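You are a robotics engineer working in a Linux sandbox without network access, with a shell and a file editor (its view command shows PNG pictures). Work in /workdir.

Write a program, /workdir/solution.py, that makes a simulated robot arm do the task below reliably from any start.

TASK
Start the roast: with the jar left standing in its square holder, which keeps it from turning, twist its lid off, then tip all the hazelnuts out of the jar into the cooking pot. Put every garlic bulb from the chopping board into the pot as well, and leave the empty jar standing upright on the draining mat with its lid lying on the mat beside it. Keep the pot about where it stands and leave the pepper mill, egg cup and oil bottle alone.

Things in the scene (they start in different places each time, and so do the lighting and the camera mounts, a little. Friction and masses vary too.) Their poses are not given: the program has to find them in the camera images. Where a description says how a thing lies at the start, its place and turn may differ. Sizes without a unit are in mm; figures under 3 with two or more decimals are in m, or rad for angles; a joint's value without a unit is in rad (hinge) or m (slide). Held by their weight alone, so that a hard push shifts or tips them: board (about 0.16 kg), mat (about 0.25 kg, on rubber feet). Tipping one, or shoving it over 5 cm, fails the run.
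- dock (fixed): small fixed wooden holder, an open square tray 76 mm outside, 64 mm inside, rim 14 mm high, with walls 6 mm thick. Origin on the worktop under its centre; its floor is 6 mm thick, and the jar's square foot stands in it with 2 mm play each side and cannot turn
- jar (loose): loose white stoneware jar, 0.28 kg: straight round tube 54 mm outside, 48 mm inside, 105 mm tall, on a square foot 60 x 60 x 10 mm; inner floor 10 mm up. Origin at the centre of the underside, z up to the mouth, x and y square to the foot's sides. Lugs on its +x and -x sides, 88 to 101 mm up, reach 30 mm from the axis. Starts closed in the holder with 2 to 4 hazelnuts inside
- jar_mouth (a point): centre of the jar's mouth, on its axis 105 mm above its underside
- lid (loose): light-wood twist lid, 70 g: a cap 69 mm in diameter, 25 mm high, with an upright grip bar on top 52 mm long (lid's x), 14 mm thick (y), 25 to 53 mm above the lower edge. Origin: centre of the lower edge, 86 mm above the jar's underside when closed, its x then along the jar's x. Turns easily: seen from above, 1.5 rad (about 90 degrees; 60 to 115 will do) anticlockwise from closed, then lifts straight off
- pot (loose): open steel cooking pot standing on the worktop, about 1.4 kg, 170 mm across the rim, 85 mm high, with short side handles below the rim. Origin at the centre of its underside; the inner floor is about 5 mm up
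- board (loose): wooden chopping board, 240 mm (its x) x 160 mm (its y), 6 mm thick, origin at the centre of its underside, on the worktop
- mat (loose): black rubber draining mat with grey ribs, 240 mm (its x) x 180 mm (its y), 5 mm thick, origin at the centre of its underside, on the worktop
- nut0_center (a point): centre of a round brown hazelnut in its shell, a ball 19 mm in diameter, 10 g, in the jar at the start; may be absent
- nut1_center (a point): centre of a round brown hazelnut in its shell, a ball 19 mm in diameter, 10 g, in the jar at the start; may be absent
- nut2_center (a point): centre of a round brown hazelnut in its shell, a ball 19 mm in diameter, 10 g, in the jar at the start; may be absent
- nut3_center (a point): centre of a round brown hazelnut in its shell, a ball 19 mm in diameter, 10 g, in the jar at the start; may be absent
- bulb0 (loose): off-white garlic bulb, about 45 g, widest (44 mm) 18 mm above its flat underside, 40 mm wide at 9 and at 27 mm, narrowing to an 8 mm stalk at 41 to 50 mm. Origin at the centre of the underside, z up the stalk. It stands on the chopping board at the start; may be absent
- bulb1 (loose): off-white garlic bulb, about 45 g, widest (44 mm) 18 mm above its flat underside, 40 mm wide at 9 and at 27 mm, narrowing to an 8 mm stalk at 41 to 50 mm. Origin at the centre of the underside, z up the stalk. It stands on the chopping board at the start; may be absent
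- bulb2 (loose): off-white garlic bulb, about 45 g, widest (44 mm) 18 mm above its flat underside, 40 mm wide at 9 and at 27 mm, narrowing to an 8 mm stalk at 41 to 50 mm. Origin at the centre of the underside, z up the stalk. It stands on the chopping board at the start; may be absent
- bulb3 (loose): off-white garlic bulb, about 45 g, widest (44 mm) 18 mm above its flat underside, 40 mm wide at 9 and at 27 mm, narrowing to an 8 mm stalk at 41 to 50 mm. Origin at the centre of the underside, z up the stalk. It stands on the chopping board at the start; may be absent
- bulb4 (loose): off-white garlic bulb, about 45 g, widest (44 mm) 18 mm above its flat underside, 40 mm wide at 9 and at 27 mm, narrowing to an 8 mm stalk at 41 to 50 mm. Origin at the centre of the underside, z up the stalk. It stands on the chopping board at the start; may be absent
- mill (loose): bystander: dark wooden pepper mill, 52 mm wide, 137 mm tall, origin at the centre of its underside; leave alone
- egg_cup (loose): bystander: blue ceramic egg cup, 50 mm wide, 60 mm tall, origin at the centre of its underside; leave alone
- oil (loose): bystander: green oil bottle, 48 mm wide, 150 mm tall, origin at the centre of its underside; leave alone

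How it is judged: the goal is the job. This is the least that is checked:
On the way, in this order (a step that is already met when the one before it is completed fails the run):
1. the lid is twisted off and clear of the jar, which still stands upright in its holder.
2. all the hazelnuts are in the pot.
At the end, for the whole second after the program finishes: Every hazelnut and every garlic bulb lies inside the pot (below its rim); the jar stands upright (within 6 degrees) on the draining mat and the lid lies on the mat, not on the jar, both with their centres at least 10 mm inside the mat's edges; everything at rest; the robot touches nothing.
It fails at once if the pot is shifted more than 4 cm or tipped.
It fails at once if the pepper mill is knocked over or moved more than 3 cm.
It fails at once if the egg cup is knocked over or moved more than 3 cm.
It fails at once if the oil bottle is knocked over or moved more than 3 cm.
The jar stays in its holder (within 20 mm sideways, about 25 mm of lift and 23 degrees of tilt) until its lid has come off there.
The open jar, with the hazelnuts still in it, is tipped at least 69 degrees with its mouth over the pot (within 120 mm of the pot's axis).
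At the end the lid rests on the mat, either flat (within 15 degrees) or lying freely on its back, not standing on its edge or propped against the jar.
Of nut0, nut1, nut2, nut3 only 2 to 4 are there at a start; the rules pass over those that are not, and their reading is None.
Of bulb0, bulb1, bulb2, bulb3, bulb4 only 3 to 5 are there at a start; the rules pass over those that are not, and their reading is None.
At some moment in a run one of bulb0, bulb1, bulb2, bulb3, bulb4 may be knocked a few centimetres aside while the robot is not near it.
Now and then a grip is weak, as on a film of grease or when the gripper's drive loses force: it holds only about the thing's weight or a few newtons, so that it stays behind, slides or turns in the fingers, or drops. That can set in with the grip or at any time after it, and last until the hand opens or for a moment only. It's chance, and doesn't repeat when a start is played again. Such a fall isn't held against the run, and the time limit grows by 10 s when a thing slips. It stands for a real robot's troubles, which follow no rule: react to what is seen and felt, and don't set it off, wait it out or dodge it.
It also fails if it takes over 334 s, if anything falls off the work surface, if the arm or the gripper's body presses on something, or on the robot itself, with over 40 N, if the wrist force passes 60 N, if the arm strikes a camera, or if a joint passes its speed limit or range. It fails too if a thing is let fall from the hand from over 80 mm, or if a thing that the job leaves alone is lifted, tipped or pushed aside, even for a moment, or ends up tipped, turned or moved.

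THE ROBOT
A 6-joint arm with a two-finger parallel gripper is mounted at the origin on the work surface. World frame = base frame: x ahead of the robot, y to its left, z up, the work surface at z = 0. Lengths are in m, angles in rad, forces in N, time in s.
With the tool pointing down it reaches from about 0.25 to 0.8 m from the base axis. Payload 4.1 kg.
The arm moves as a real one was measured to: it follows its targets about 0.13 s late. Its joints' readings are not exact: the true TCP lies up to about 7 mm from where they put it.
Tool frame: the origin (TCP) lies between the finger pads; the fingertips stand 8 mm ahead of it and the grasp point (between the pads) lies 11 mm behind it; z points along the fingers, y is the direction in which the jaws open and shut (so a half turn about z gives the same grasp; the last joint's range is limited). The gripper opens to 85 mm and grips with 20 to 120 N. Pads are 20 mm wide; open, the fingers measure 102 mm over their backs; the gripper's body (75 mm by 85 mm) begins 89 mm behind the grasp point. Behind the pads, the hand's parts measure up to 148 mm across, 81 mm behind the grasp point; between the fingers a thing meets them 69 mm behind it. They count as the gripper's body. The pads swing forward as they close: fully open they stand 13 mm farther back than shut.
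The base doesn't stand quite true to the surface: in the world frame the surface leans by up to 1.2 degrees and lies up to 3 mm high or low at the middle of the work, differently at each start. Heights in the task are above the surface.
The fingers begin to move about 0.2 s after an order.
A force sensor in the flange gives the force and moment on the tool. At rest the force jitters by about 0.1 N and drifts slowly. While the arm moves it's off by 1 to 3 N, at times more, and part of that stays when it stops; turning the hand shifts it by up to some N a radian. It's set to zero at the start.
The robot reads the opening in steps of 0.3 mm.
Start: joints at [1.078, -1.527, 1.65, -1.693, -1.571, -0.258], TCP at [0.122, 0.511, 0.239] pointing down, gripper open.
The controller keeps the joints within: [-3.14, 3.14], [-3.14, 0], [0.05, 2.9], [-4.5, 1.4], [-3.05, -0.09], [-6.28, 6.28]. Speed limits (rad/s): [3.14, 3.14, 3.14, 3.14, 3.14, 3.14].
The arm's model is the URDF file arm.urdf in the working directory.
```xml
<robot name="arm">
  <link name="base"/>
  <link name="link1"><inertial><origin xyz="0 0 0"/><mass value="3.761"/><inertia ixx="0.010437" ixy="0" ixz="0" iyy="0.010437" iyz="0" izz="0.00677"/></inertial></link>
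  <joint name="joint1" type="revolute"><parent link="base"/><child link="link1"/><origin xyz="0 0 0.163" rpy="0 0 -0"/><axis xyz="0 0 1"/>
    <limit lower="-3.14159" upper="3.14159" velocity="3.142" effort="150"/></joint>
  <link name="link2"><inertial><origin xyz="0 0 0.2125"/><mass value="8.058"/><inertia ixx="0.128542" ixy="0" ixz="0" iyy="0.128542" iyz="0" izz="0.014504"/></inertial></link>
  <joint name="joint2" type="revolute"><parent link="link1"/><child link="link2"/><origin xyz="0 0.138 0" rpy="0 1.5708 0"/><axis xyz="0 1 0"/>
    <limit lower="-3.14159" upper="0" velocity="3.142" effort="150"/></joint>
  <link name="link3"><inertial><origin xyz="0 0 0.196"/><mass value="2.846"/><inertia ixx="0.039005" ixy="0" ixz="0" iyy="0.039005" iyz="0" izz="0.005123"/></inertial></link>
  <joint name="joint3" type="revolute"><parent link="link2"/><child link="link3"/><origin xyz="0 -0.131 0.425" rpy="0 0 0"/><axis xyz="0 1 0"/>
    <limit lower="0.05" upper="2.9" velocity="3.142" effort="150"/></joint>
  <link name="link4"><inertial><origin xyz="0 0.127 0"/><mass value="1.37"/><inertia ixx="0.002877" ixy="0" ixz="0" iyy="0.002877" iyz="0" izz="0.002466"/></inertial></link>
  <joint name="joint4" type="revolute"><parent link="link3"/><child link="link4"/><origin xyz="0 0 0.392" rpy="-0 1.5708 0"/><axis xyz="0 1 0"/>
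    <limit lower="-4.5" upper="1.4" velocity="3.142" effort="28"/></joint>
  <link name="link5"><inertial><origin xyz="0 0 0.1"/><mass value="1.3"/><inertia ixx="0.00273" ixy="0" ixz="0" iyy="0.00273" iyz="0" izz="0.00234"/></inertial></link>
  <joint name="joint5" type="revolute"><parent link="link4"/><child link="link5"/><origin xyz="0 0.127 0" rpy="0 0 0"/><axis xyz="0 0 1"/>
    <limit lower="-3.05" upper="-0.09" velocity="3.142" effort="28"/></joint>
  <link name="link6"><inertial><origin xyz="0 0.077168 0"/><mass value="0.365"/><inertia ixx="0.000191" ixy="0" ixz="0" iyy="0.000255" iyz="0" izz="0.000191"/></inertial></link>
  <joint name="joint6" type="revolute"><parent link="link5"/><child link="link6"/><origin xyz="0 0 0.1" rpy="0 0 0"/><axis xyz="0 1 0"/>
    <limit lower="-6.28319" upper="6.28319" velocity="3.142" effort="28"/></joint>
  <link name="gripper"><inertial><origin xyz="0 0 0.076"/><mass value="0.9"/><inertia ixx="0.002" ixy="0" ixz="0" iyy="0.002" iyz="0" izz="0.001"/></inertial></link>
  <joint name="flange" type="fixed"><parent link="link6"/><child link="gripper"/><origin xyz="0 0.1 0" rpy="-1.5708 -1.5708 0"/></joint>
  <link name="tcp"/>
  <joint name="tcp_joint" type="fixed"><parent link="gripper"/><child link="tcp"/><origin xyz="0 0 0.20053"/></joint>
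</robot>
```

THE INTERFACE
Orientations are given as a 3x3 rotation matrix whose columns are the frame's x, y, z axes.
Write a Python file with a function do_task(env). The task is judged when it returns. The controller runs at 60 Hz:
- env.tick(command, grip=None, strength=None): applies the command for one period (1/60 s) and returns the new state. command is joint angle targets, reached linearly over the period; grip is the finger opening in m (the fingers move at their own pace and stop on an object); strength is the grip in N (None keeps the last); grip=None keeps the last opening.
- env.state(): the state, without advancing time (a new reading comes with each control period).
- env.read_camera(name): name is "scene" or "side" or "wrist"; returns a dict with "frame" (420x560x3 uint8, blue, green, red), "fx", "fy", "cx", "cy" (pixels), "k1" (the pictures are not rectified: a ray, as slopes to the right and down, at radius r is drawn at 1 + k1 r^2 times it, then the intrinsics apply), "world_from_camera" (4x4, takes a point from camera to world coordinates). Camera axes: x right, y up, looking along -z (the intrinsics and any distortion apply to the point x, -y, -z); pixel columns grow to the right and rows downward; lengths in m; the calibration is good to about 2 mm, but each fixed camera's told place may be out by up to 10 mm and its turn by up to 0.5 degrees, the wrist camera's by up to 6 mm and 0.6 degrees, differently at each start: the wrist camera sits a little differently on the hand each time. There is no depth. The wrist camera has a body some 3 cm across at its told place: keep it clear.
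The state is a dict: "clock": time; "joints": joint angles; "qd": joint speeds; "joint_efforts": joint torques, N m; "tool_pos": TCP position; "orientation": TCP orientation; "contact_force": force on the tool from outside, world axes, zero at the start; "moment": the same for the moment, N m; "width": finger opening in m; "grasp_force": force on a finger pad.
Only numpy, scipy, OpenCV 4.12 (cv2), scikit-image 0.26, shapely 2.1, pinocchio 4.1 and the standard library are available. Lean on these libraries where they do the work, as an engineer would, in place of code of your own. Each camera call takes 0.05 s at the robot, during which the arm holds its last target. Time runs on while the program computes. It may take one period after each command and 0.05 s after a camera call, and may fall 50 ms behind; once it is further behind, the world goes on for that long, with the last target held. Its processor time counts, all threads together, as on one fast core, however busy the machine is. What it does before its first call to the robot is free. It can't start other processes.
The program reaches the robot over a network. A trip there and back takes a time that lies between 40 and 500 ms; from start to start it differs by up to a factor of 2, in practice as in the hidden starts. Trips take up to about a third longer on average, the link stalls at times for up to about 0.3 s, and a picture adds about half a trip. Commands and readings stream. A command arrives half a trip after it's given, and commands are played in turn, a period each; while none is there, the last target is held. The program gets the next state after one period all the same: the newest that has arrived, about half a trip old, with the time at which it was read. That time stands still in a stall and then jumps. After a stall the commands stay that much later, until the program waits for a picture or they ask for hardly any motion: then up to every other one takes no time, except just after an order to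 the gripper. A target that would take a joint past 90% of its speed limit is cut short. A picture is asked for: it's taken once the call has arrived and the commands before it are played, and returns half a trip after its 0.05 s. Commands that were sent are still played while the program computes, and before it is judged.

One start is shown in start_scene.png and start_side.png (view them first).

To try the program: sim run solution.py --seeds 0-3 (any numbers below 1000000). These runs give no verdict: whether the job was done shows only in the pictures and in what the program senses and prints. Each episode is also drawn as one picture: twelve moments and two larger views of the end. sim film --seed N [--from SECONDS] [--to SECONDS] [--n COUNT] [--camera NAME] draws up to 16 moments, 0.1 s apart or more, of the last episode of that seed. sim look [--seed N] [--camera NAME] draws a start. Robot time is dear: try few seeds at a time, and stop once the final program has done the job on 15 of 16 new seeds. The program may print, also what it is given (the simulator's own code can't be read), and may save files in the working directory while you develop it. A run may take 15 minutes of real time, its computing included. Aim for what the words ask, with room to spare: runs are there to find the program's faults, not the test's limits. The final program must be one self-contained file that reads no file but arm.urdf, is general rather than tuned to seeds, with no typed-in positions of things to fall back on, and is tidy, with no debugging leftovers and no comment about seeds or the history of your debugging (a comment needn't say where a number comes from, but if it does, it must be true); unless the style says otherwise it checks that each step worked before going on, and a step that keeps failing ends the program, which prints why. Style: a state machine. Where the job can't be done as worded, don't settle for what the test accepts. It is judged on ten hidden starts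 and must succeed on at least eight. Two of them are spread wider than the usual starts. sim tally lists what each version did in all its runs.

View /workdir/start_scene.png

View /workdir/start_side.png

```bash
cd /workdir; ls -la; cat arm.urdf | head -80; sim --help; sim run --help; sim look --help; sim film --help; nproc; python -V
```

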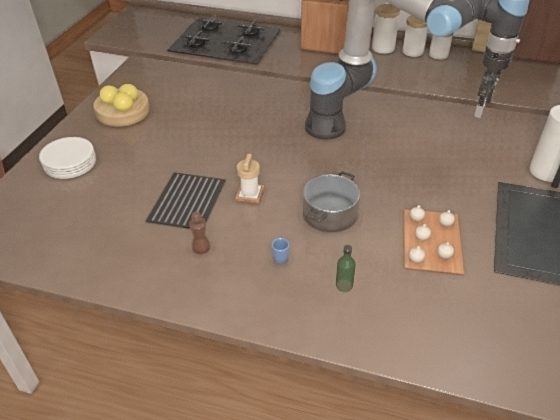

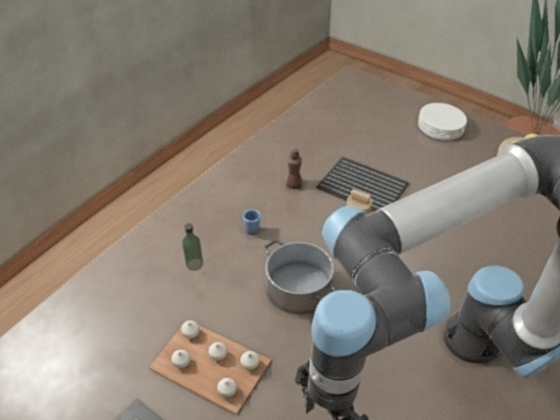

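```text
total 616
drwxr-xr-x  3 agent agent   4096 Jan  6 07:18 .
drwxr-xr-x 23 root  root    4096 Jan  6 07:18 ..
-rw-r--r--  1 agent agent   2854 Jan  1  1970 arm.urdf
drwxr-xr-x  2 agent agent   4096 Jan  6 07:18 pics
-rw-r--r--  1 agent agent 301785 Jan  1  1970 start_scene.png
-rw-r--r--  1 agent agent 308120 Jan  1  1970 start_side.png
<robot name="arm">
  <link name="base"/>
  <link name="link1"><inertial><origin xyz="0 0 0"/><mass value="3.761"/><inertia ixx="0.010437" ixy="0" ixz="0" iyy="0.010437" iyz="0" izz="0.00677"/></inertial></link>
  <joint name="joint1" type="revolute"><parent link="base"/><child link="link1"/><origin xyz="0 0 0.163" rpy="0 0 -0"/><axis xyz="0 0 1"/>
    <limit lower="-3.14159" upper="3.14159" velocity="3.142" effort="150"/></joint>
  <link name="link2"><inertial><origin xyz="0 0 0.2125"/><mass value="8.058"/><inertia ixx="0.128542" ixy="0" ixz="0" iyy="0.128542" iyz="0" izz="0.014504"/></inertial></link>
  <joint name="joint2" type="revolute"><parent link="link1"/><child link="link2"/><origin xyz="0 0.138 0" rpy="0 1.5708 0"/><axis xyz="0 1 0"/>
    <limit lower="-3.14159" upper="0" velocity="3.142" effort="150"/></joint>
  <link name="link3"><inertial><origin xyz="0 0 0.196"/><mass value="2.846"/><inertia ixx="0.039005" ixy="0" ixz="0" iyy="0.039005" iyz="0" izz="0.005123"/></inertial></link>
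  <joint name="joint3" type="revolute"><parent link="link2"/><child link="link3"/><origin xyz="0 -0.131 0.425" rpy="0 0 0"/><axis xyz="0 1 0"/>
    <limit lower="0.05" upper="2.9" velocity="3.142" effort="150"/></joint>
  <link name="link4"><inertial><origin xyz="0 0.127 0"/><mass value="1.37"/><inertia ixx="0.002877" ixy="0" ixz="0" iyy="0.002877" iyz="0" izz="0.002466"/></inertial></link>
  <joint name="joint4" type="revolute"><parent link="link3"/><child link="link4"/><origin xyz="0 0 0.392" rpy="-0 1.5708 0"/><axis xyz="0 1 0"/>
    <limit lower="-4.5" upper="1.4" velocity="3.142" effort="28"/></joint>
  <link name="link5"><inertial><origin xyz="0 0 0.1"/><mass value="1.3"/><inertia ixx="0.00273" ixy="0" ixz="0" iyy="0.00273" iyz="0" izz="0.00234"/></inertial></link>
  <joint name="joint5" type="revolute"><parent link="link4"/><child link="link5"/><origin xyz="0 0.127 0" rpy="0 0 0"/><axis xyz="0 0 1"/>
    <limit lower="-3.05" upper="-0.09" velocity="3.142" effort="28"/></joint>
  <link name="link6"><inertial><origin xyz="0 0.077168 0"/><mass value="0.365"/><inertia ixx="0.000191" ixy="0" ixz="0" iyy="0.000255" iyz="0" izz="0.000191"/></inertial></link>
  <joint name="joint6" type="revolute"><parent link="link5"/><child link="link6"/><origin xyz="0 0 0.1" rpy="0 0 0"/><axis xyz="0 1 0"/>
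    <limit lower="-6.28319" upper="6.28319" velocity="3.142" effort="28"/></joint>
  <link name="gripper"><inertial><origin xyz="0 0 0.076"/><mass value="0.9"/><inertia ixx="0.002" ixy="0" ixz="0" iyy="0.002" iyz="0" izz="0.001"/></inertial></link>
  <joint name="flange" type="fixed"><parent link="link6"/><child link="gripper"/><origin xyz="0 0.1 0" rpy="-1.5708 -1.5708 0"/></joint>
  <link name="tcp"/>
  <joint name="tcp_joint" type="fixed"><parent link="gripper"/><child link="tcp"/><origin xyz="0 0 0.20053"/></joint>
</robot>usage: sim [-h] {run,look,film,tally} ...

positional arguments:
  {run,look,film,tally}

options:
  -h, --help            show this help message and exit
usage: sim run [-h] [--seeds SEEDS] [--film] program

positional arguments:
  program

options:
  -h, --help     show this help message and exit
  --seeds SEEDS
  --film
usage: sim look [-h] [--seed SEED] [--camera CAMERA]

options:
  -h, --help       show this help message and exit
  --seed SEED
  --camera CAMERA
usage: sim film [-h] [--seed SEED] [--from START] [--to STOP] [--n N]
                [--camera CAMERA]

options:
  -h, --help       show this help message and exit
  --seed SEED
  --from START
  --to STOP
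  --n N
  --camera CAMERA
4
Python 3.13.15
```

```bash
cd /workdir; for s in 0 1 2 3 4 5 6 7 8 9 10 11; do sim look --seed $s --camera scene; done; sim look --seed 0 --camera wrist; sim look --seed 1; ls pics; sim tally
```

```text
picture: /workdir/pics/look_1.png
picture: /workdir/pics/look_2.png
picture: /workdir/pics/look_3.png
picture: /workdir/pics/look_4.png
picture: /workdir/pics/look_5.png
picture: /workdir/pics/look_6.png
picture: /workdir/pics/look_7.png
picture: /workdir/pics/look_8.png
picture: /workdir/pics/look_9.png
picture: /workdir/pics/look_10.png
picture: /workdir/pics/look_11.png
picture: /workdir/pics/look_12.png
picture: /workdir/pics/look_13.png
picture: /workdir/pics/look_14.png
look_1.png
look_10.png
look_11.png
look_12.png
look_13.png
look_14.png
look_2.png
look_3.png
look_4.png
look_5.png
look_6.png
look_7.png
look_8.png
look_9.png
no runs yet
```

```bash
cd /workdir; mkdir -p dev; cat > dev/tile.py <<'E'
import sys,cv2,numpy as np
def tile(ims,c,out,scale=1):
    h=max(i.shape[0] for i in ims);w=max(i.shape[1] for i in ims)
    r=(len(ims)+c-1)//c
    o=np.zeros((r*h,c*w,3),np.uint8)
    for k,i in enumerate(ims): o[k//c*h:k//c*h+i.shape[0],k%c*w:k%c*w+i.shape[1]]=i
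    if scale!=1:o=cv2.resize(o,None,fx=scale,fy=scale,interpolation=cv2.INTER_CUBIC if scale>1 else cv2.INTER_AREA)
    cv2.imwrite(out,o)
if __name__=='__main__':
    tile([cv2.imread(f) for f in sys.argv[3:]],int(sys.argv[2]),sys.argv[1])
E
python dev/tile.py dev/t.png 3 pics/look_{1..12}.png; python -c "
import cv2
for i in (1,13,14):print(cv2.imread(f'pics/look_{i}.png').shape)"
```

View /workdir/dev/t.png

View /workdir/pics/look_13.png

```text
(420, 560, 3)
(420, 560, 3)
(420, 560, 3)
```

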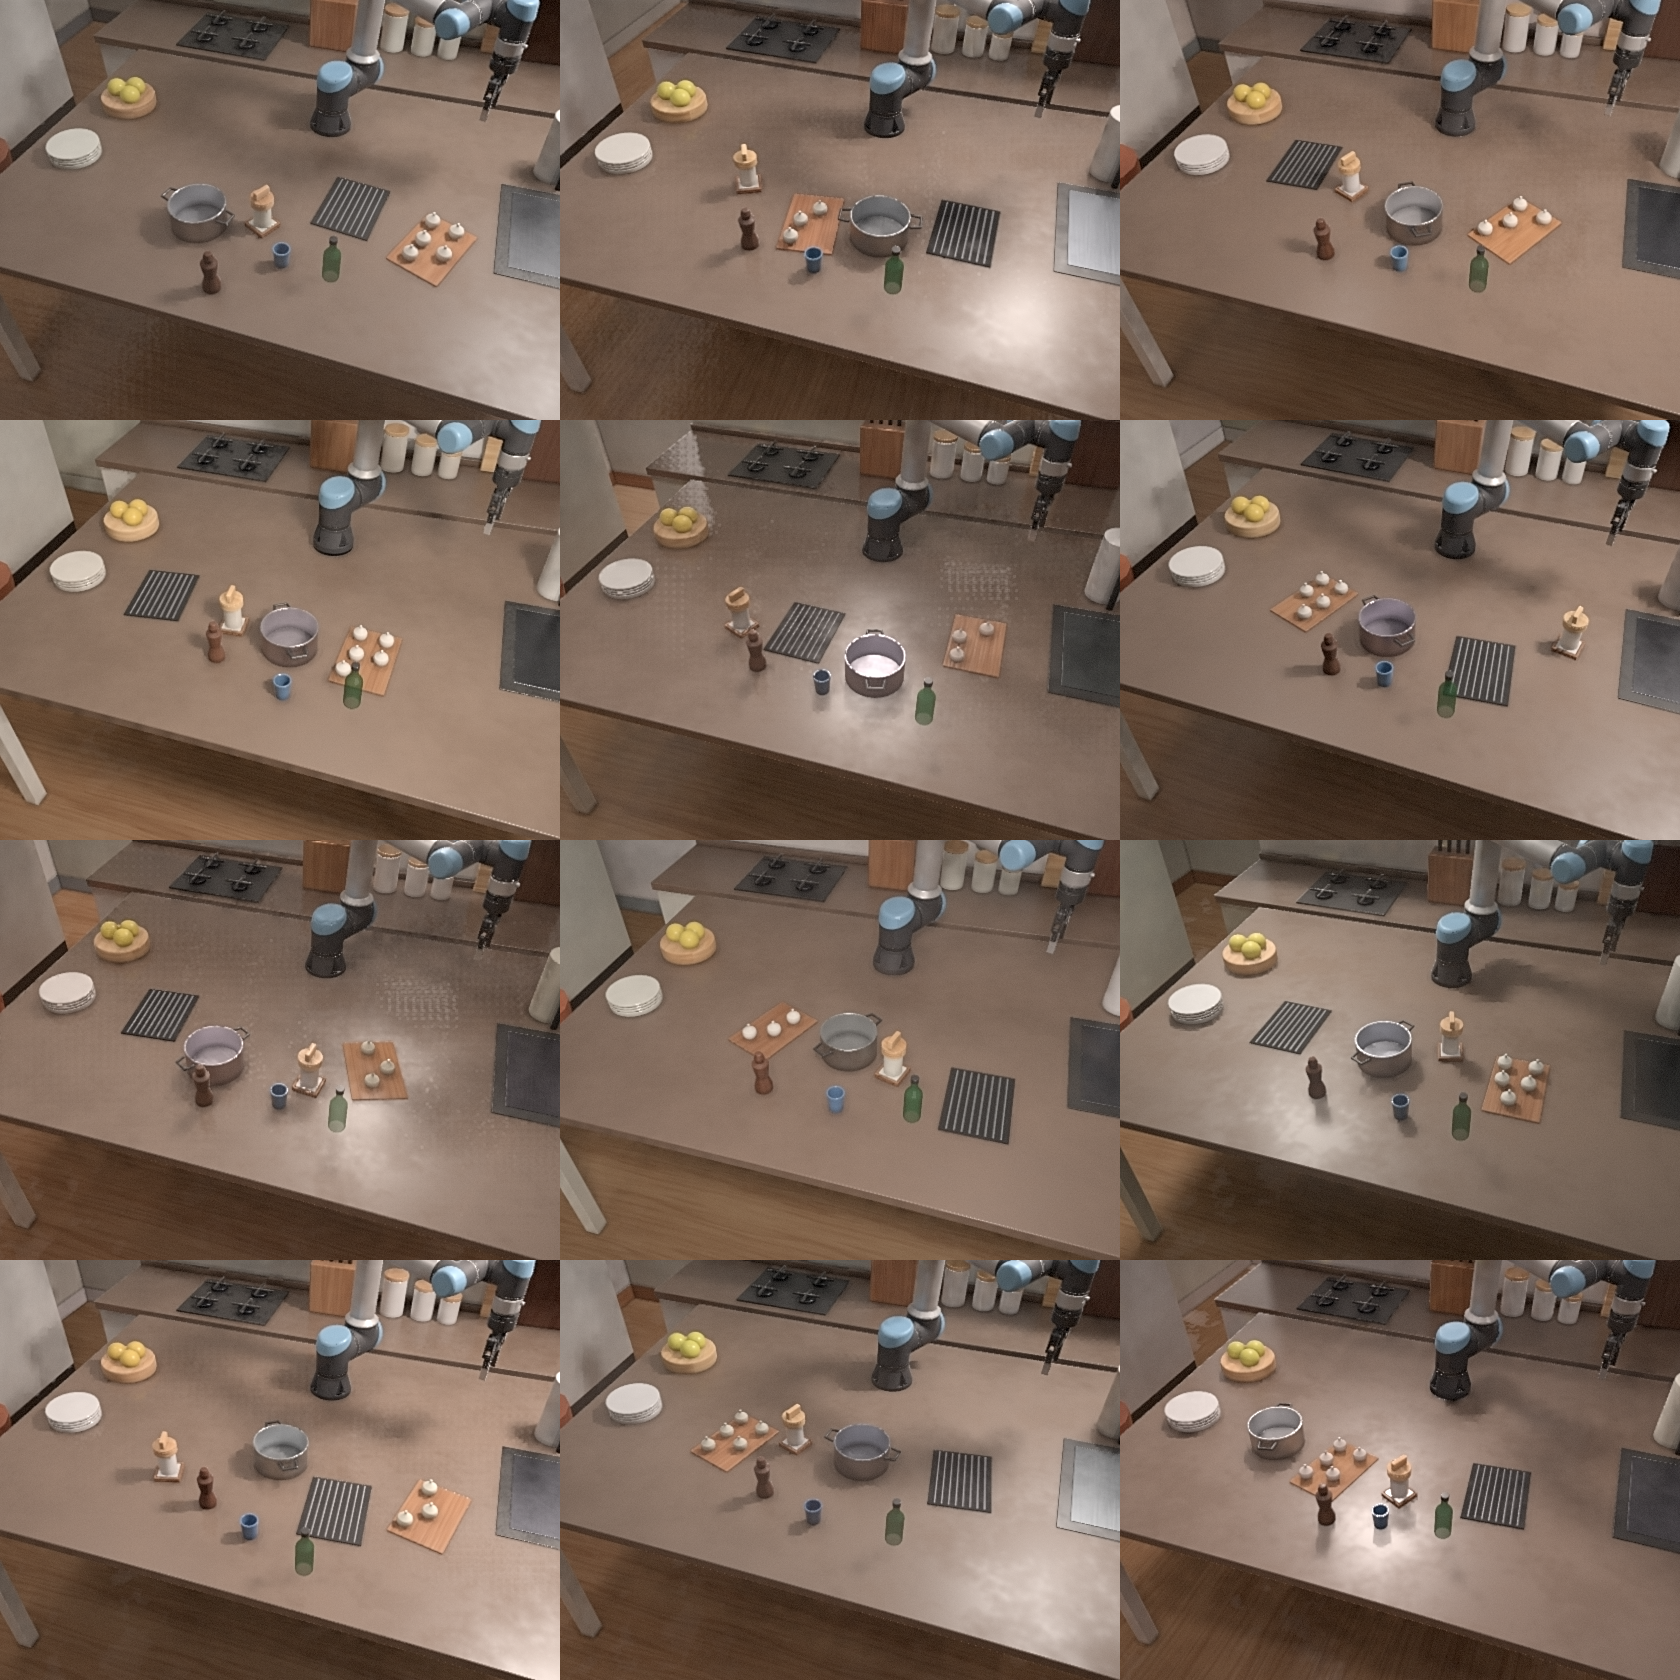

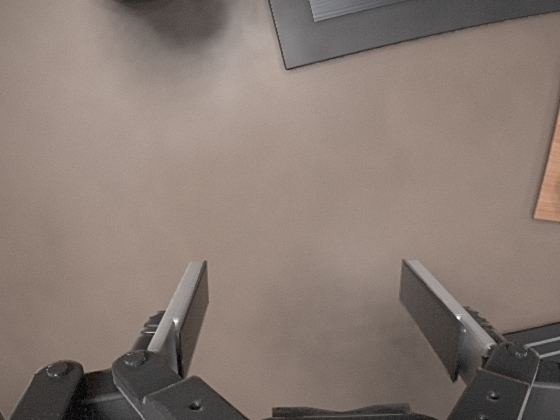

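```bash
cd /workdir; cat > dev/probe0.py <<'E'
import numpy as np, pickle, time
def do_task(env):
    np.set_printoptions(precision=4,suppress=True)
    s=env.state(); print(s)
    for n in ('scene','side','wrist'):
        c=env.read_camera(n); print(n,{k:v for k,v in c.items() if k!='frame'}, env.state()['clock'])
    T=np.eye(4);T[:3,:3]=s['orientation'];T[:3,3]=s['tool_pos']
    print(np.linalg.inv(T)@c['world_from_camera'])
    print([a for a in dir(env) if not a.startswith('_')])
E
sim run dev/probe0.py --seeds 0
```

```text
seed 0: ran (2.02 s)
  peaks (forces smoothed over 0.04 s; joint_speed as a share of its limit): {'wrist_N': 0.02, 'joint_speed': 0.0}
  printed:
    {'clock': 0.0, 'joints': array([ 1.0779, -1.5271,  1.6496, -1.6932, -1.5708, -0.2581]), 'qd': array([ 0.0008, -0.0002, -0.0002, -0.0014,  0.    ,  0.    ]), 'joint_efforts': array([  0.025 , -25.24  , -22.8838,  -2.5124,  -0.0178,   0.0103]), 'tool_pos': array([0.1221, 0.5106, 0.2392]), 'orientation': array([[ 0.2326,  0.9726, -0.    ],
           [ 0.9726, -0.2326, -0.0001],
           [-0.0001, -0.    , -1.    ]]), 'contact_force': array([0., 0., 0.]), 'moment': array([-0.0001, -0.0008,  0.0005]), 'grasp_force': 0.0, 'width': 0.085466}
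    scene {'fx': 568.0896519095274, 'fy': 568.0896519095274, 'cx': 285.35506078582915, 'cy': 210.7443271601601, 'k1': 0.07225036383433969, 'world_from_camera': array([[-0.3106, -0.6446,  0.6986,  1.7119],
           [ 0.9503, -0.2268,  0.2133,  0.3712],
           [ 0.021 ,  0.7301,  0.683 ,  1.2152],
           [ 0.    ,  0.    ,  0.    ,  1.    ]])} 0.1917
    side {'fx': 558.9932877987554, 'fy': 558.9932877987554, 'cx': 285.03443413930916, 'cy': 214.73210994568694, 'k1': -0.2364468348356438, 'world_from_camera': array([[-0.7928,  0.438 , -0.4239, -0.0563],
           [-0.6095, -0.5604,  0.5608,  0.8443],
           [ 0.0081,  0.7029,  0.7112,  1.1499],
           [ 0.    ,  0.    ,  0.    ,  1.    ]])} 0.4167
    wrist {'fx': 425.53730017556865, 'fy': 425.53730017556865, 'cx': 270.8785031125797, 'cy': 210.33084418693383, 'k1': -0.1341186858244038, 'world_from_camera': array([[ 0.9725,  0.2262,  0.0551,  0.1255],
           [-0.2328,  0.9445,  0.2317,  0.5832],
           [ 0.0003, -0.2382,  0.9712,  0.42  ],
           [ 0.    ,  0.    ,  0.    ,  1.    ]])} 0.6583
    [[-0.0002  0.9712  0.2381  0.0714]
     [ 1.      0.0003 -0.0003 -0.0136]
     [-0.0003  0.2381 -0.9712 -0.1808]
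     [ 0.      0.      0.      1.    ]]
    ['IKError', 'read_camera', 'state', 'tick']
1 run
```

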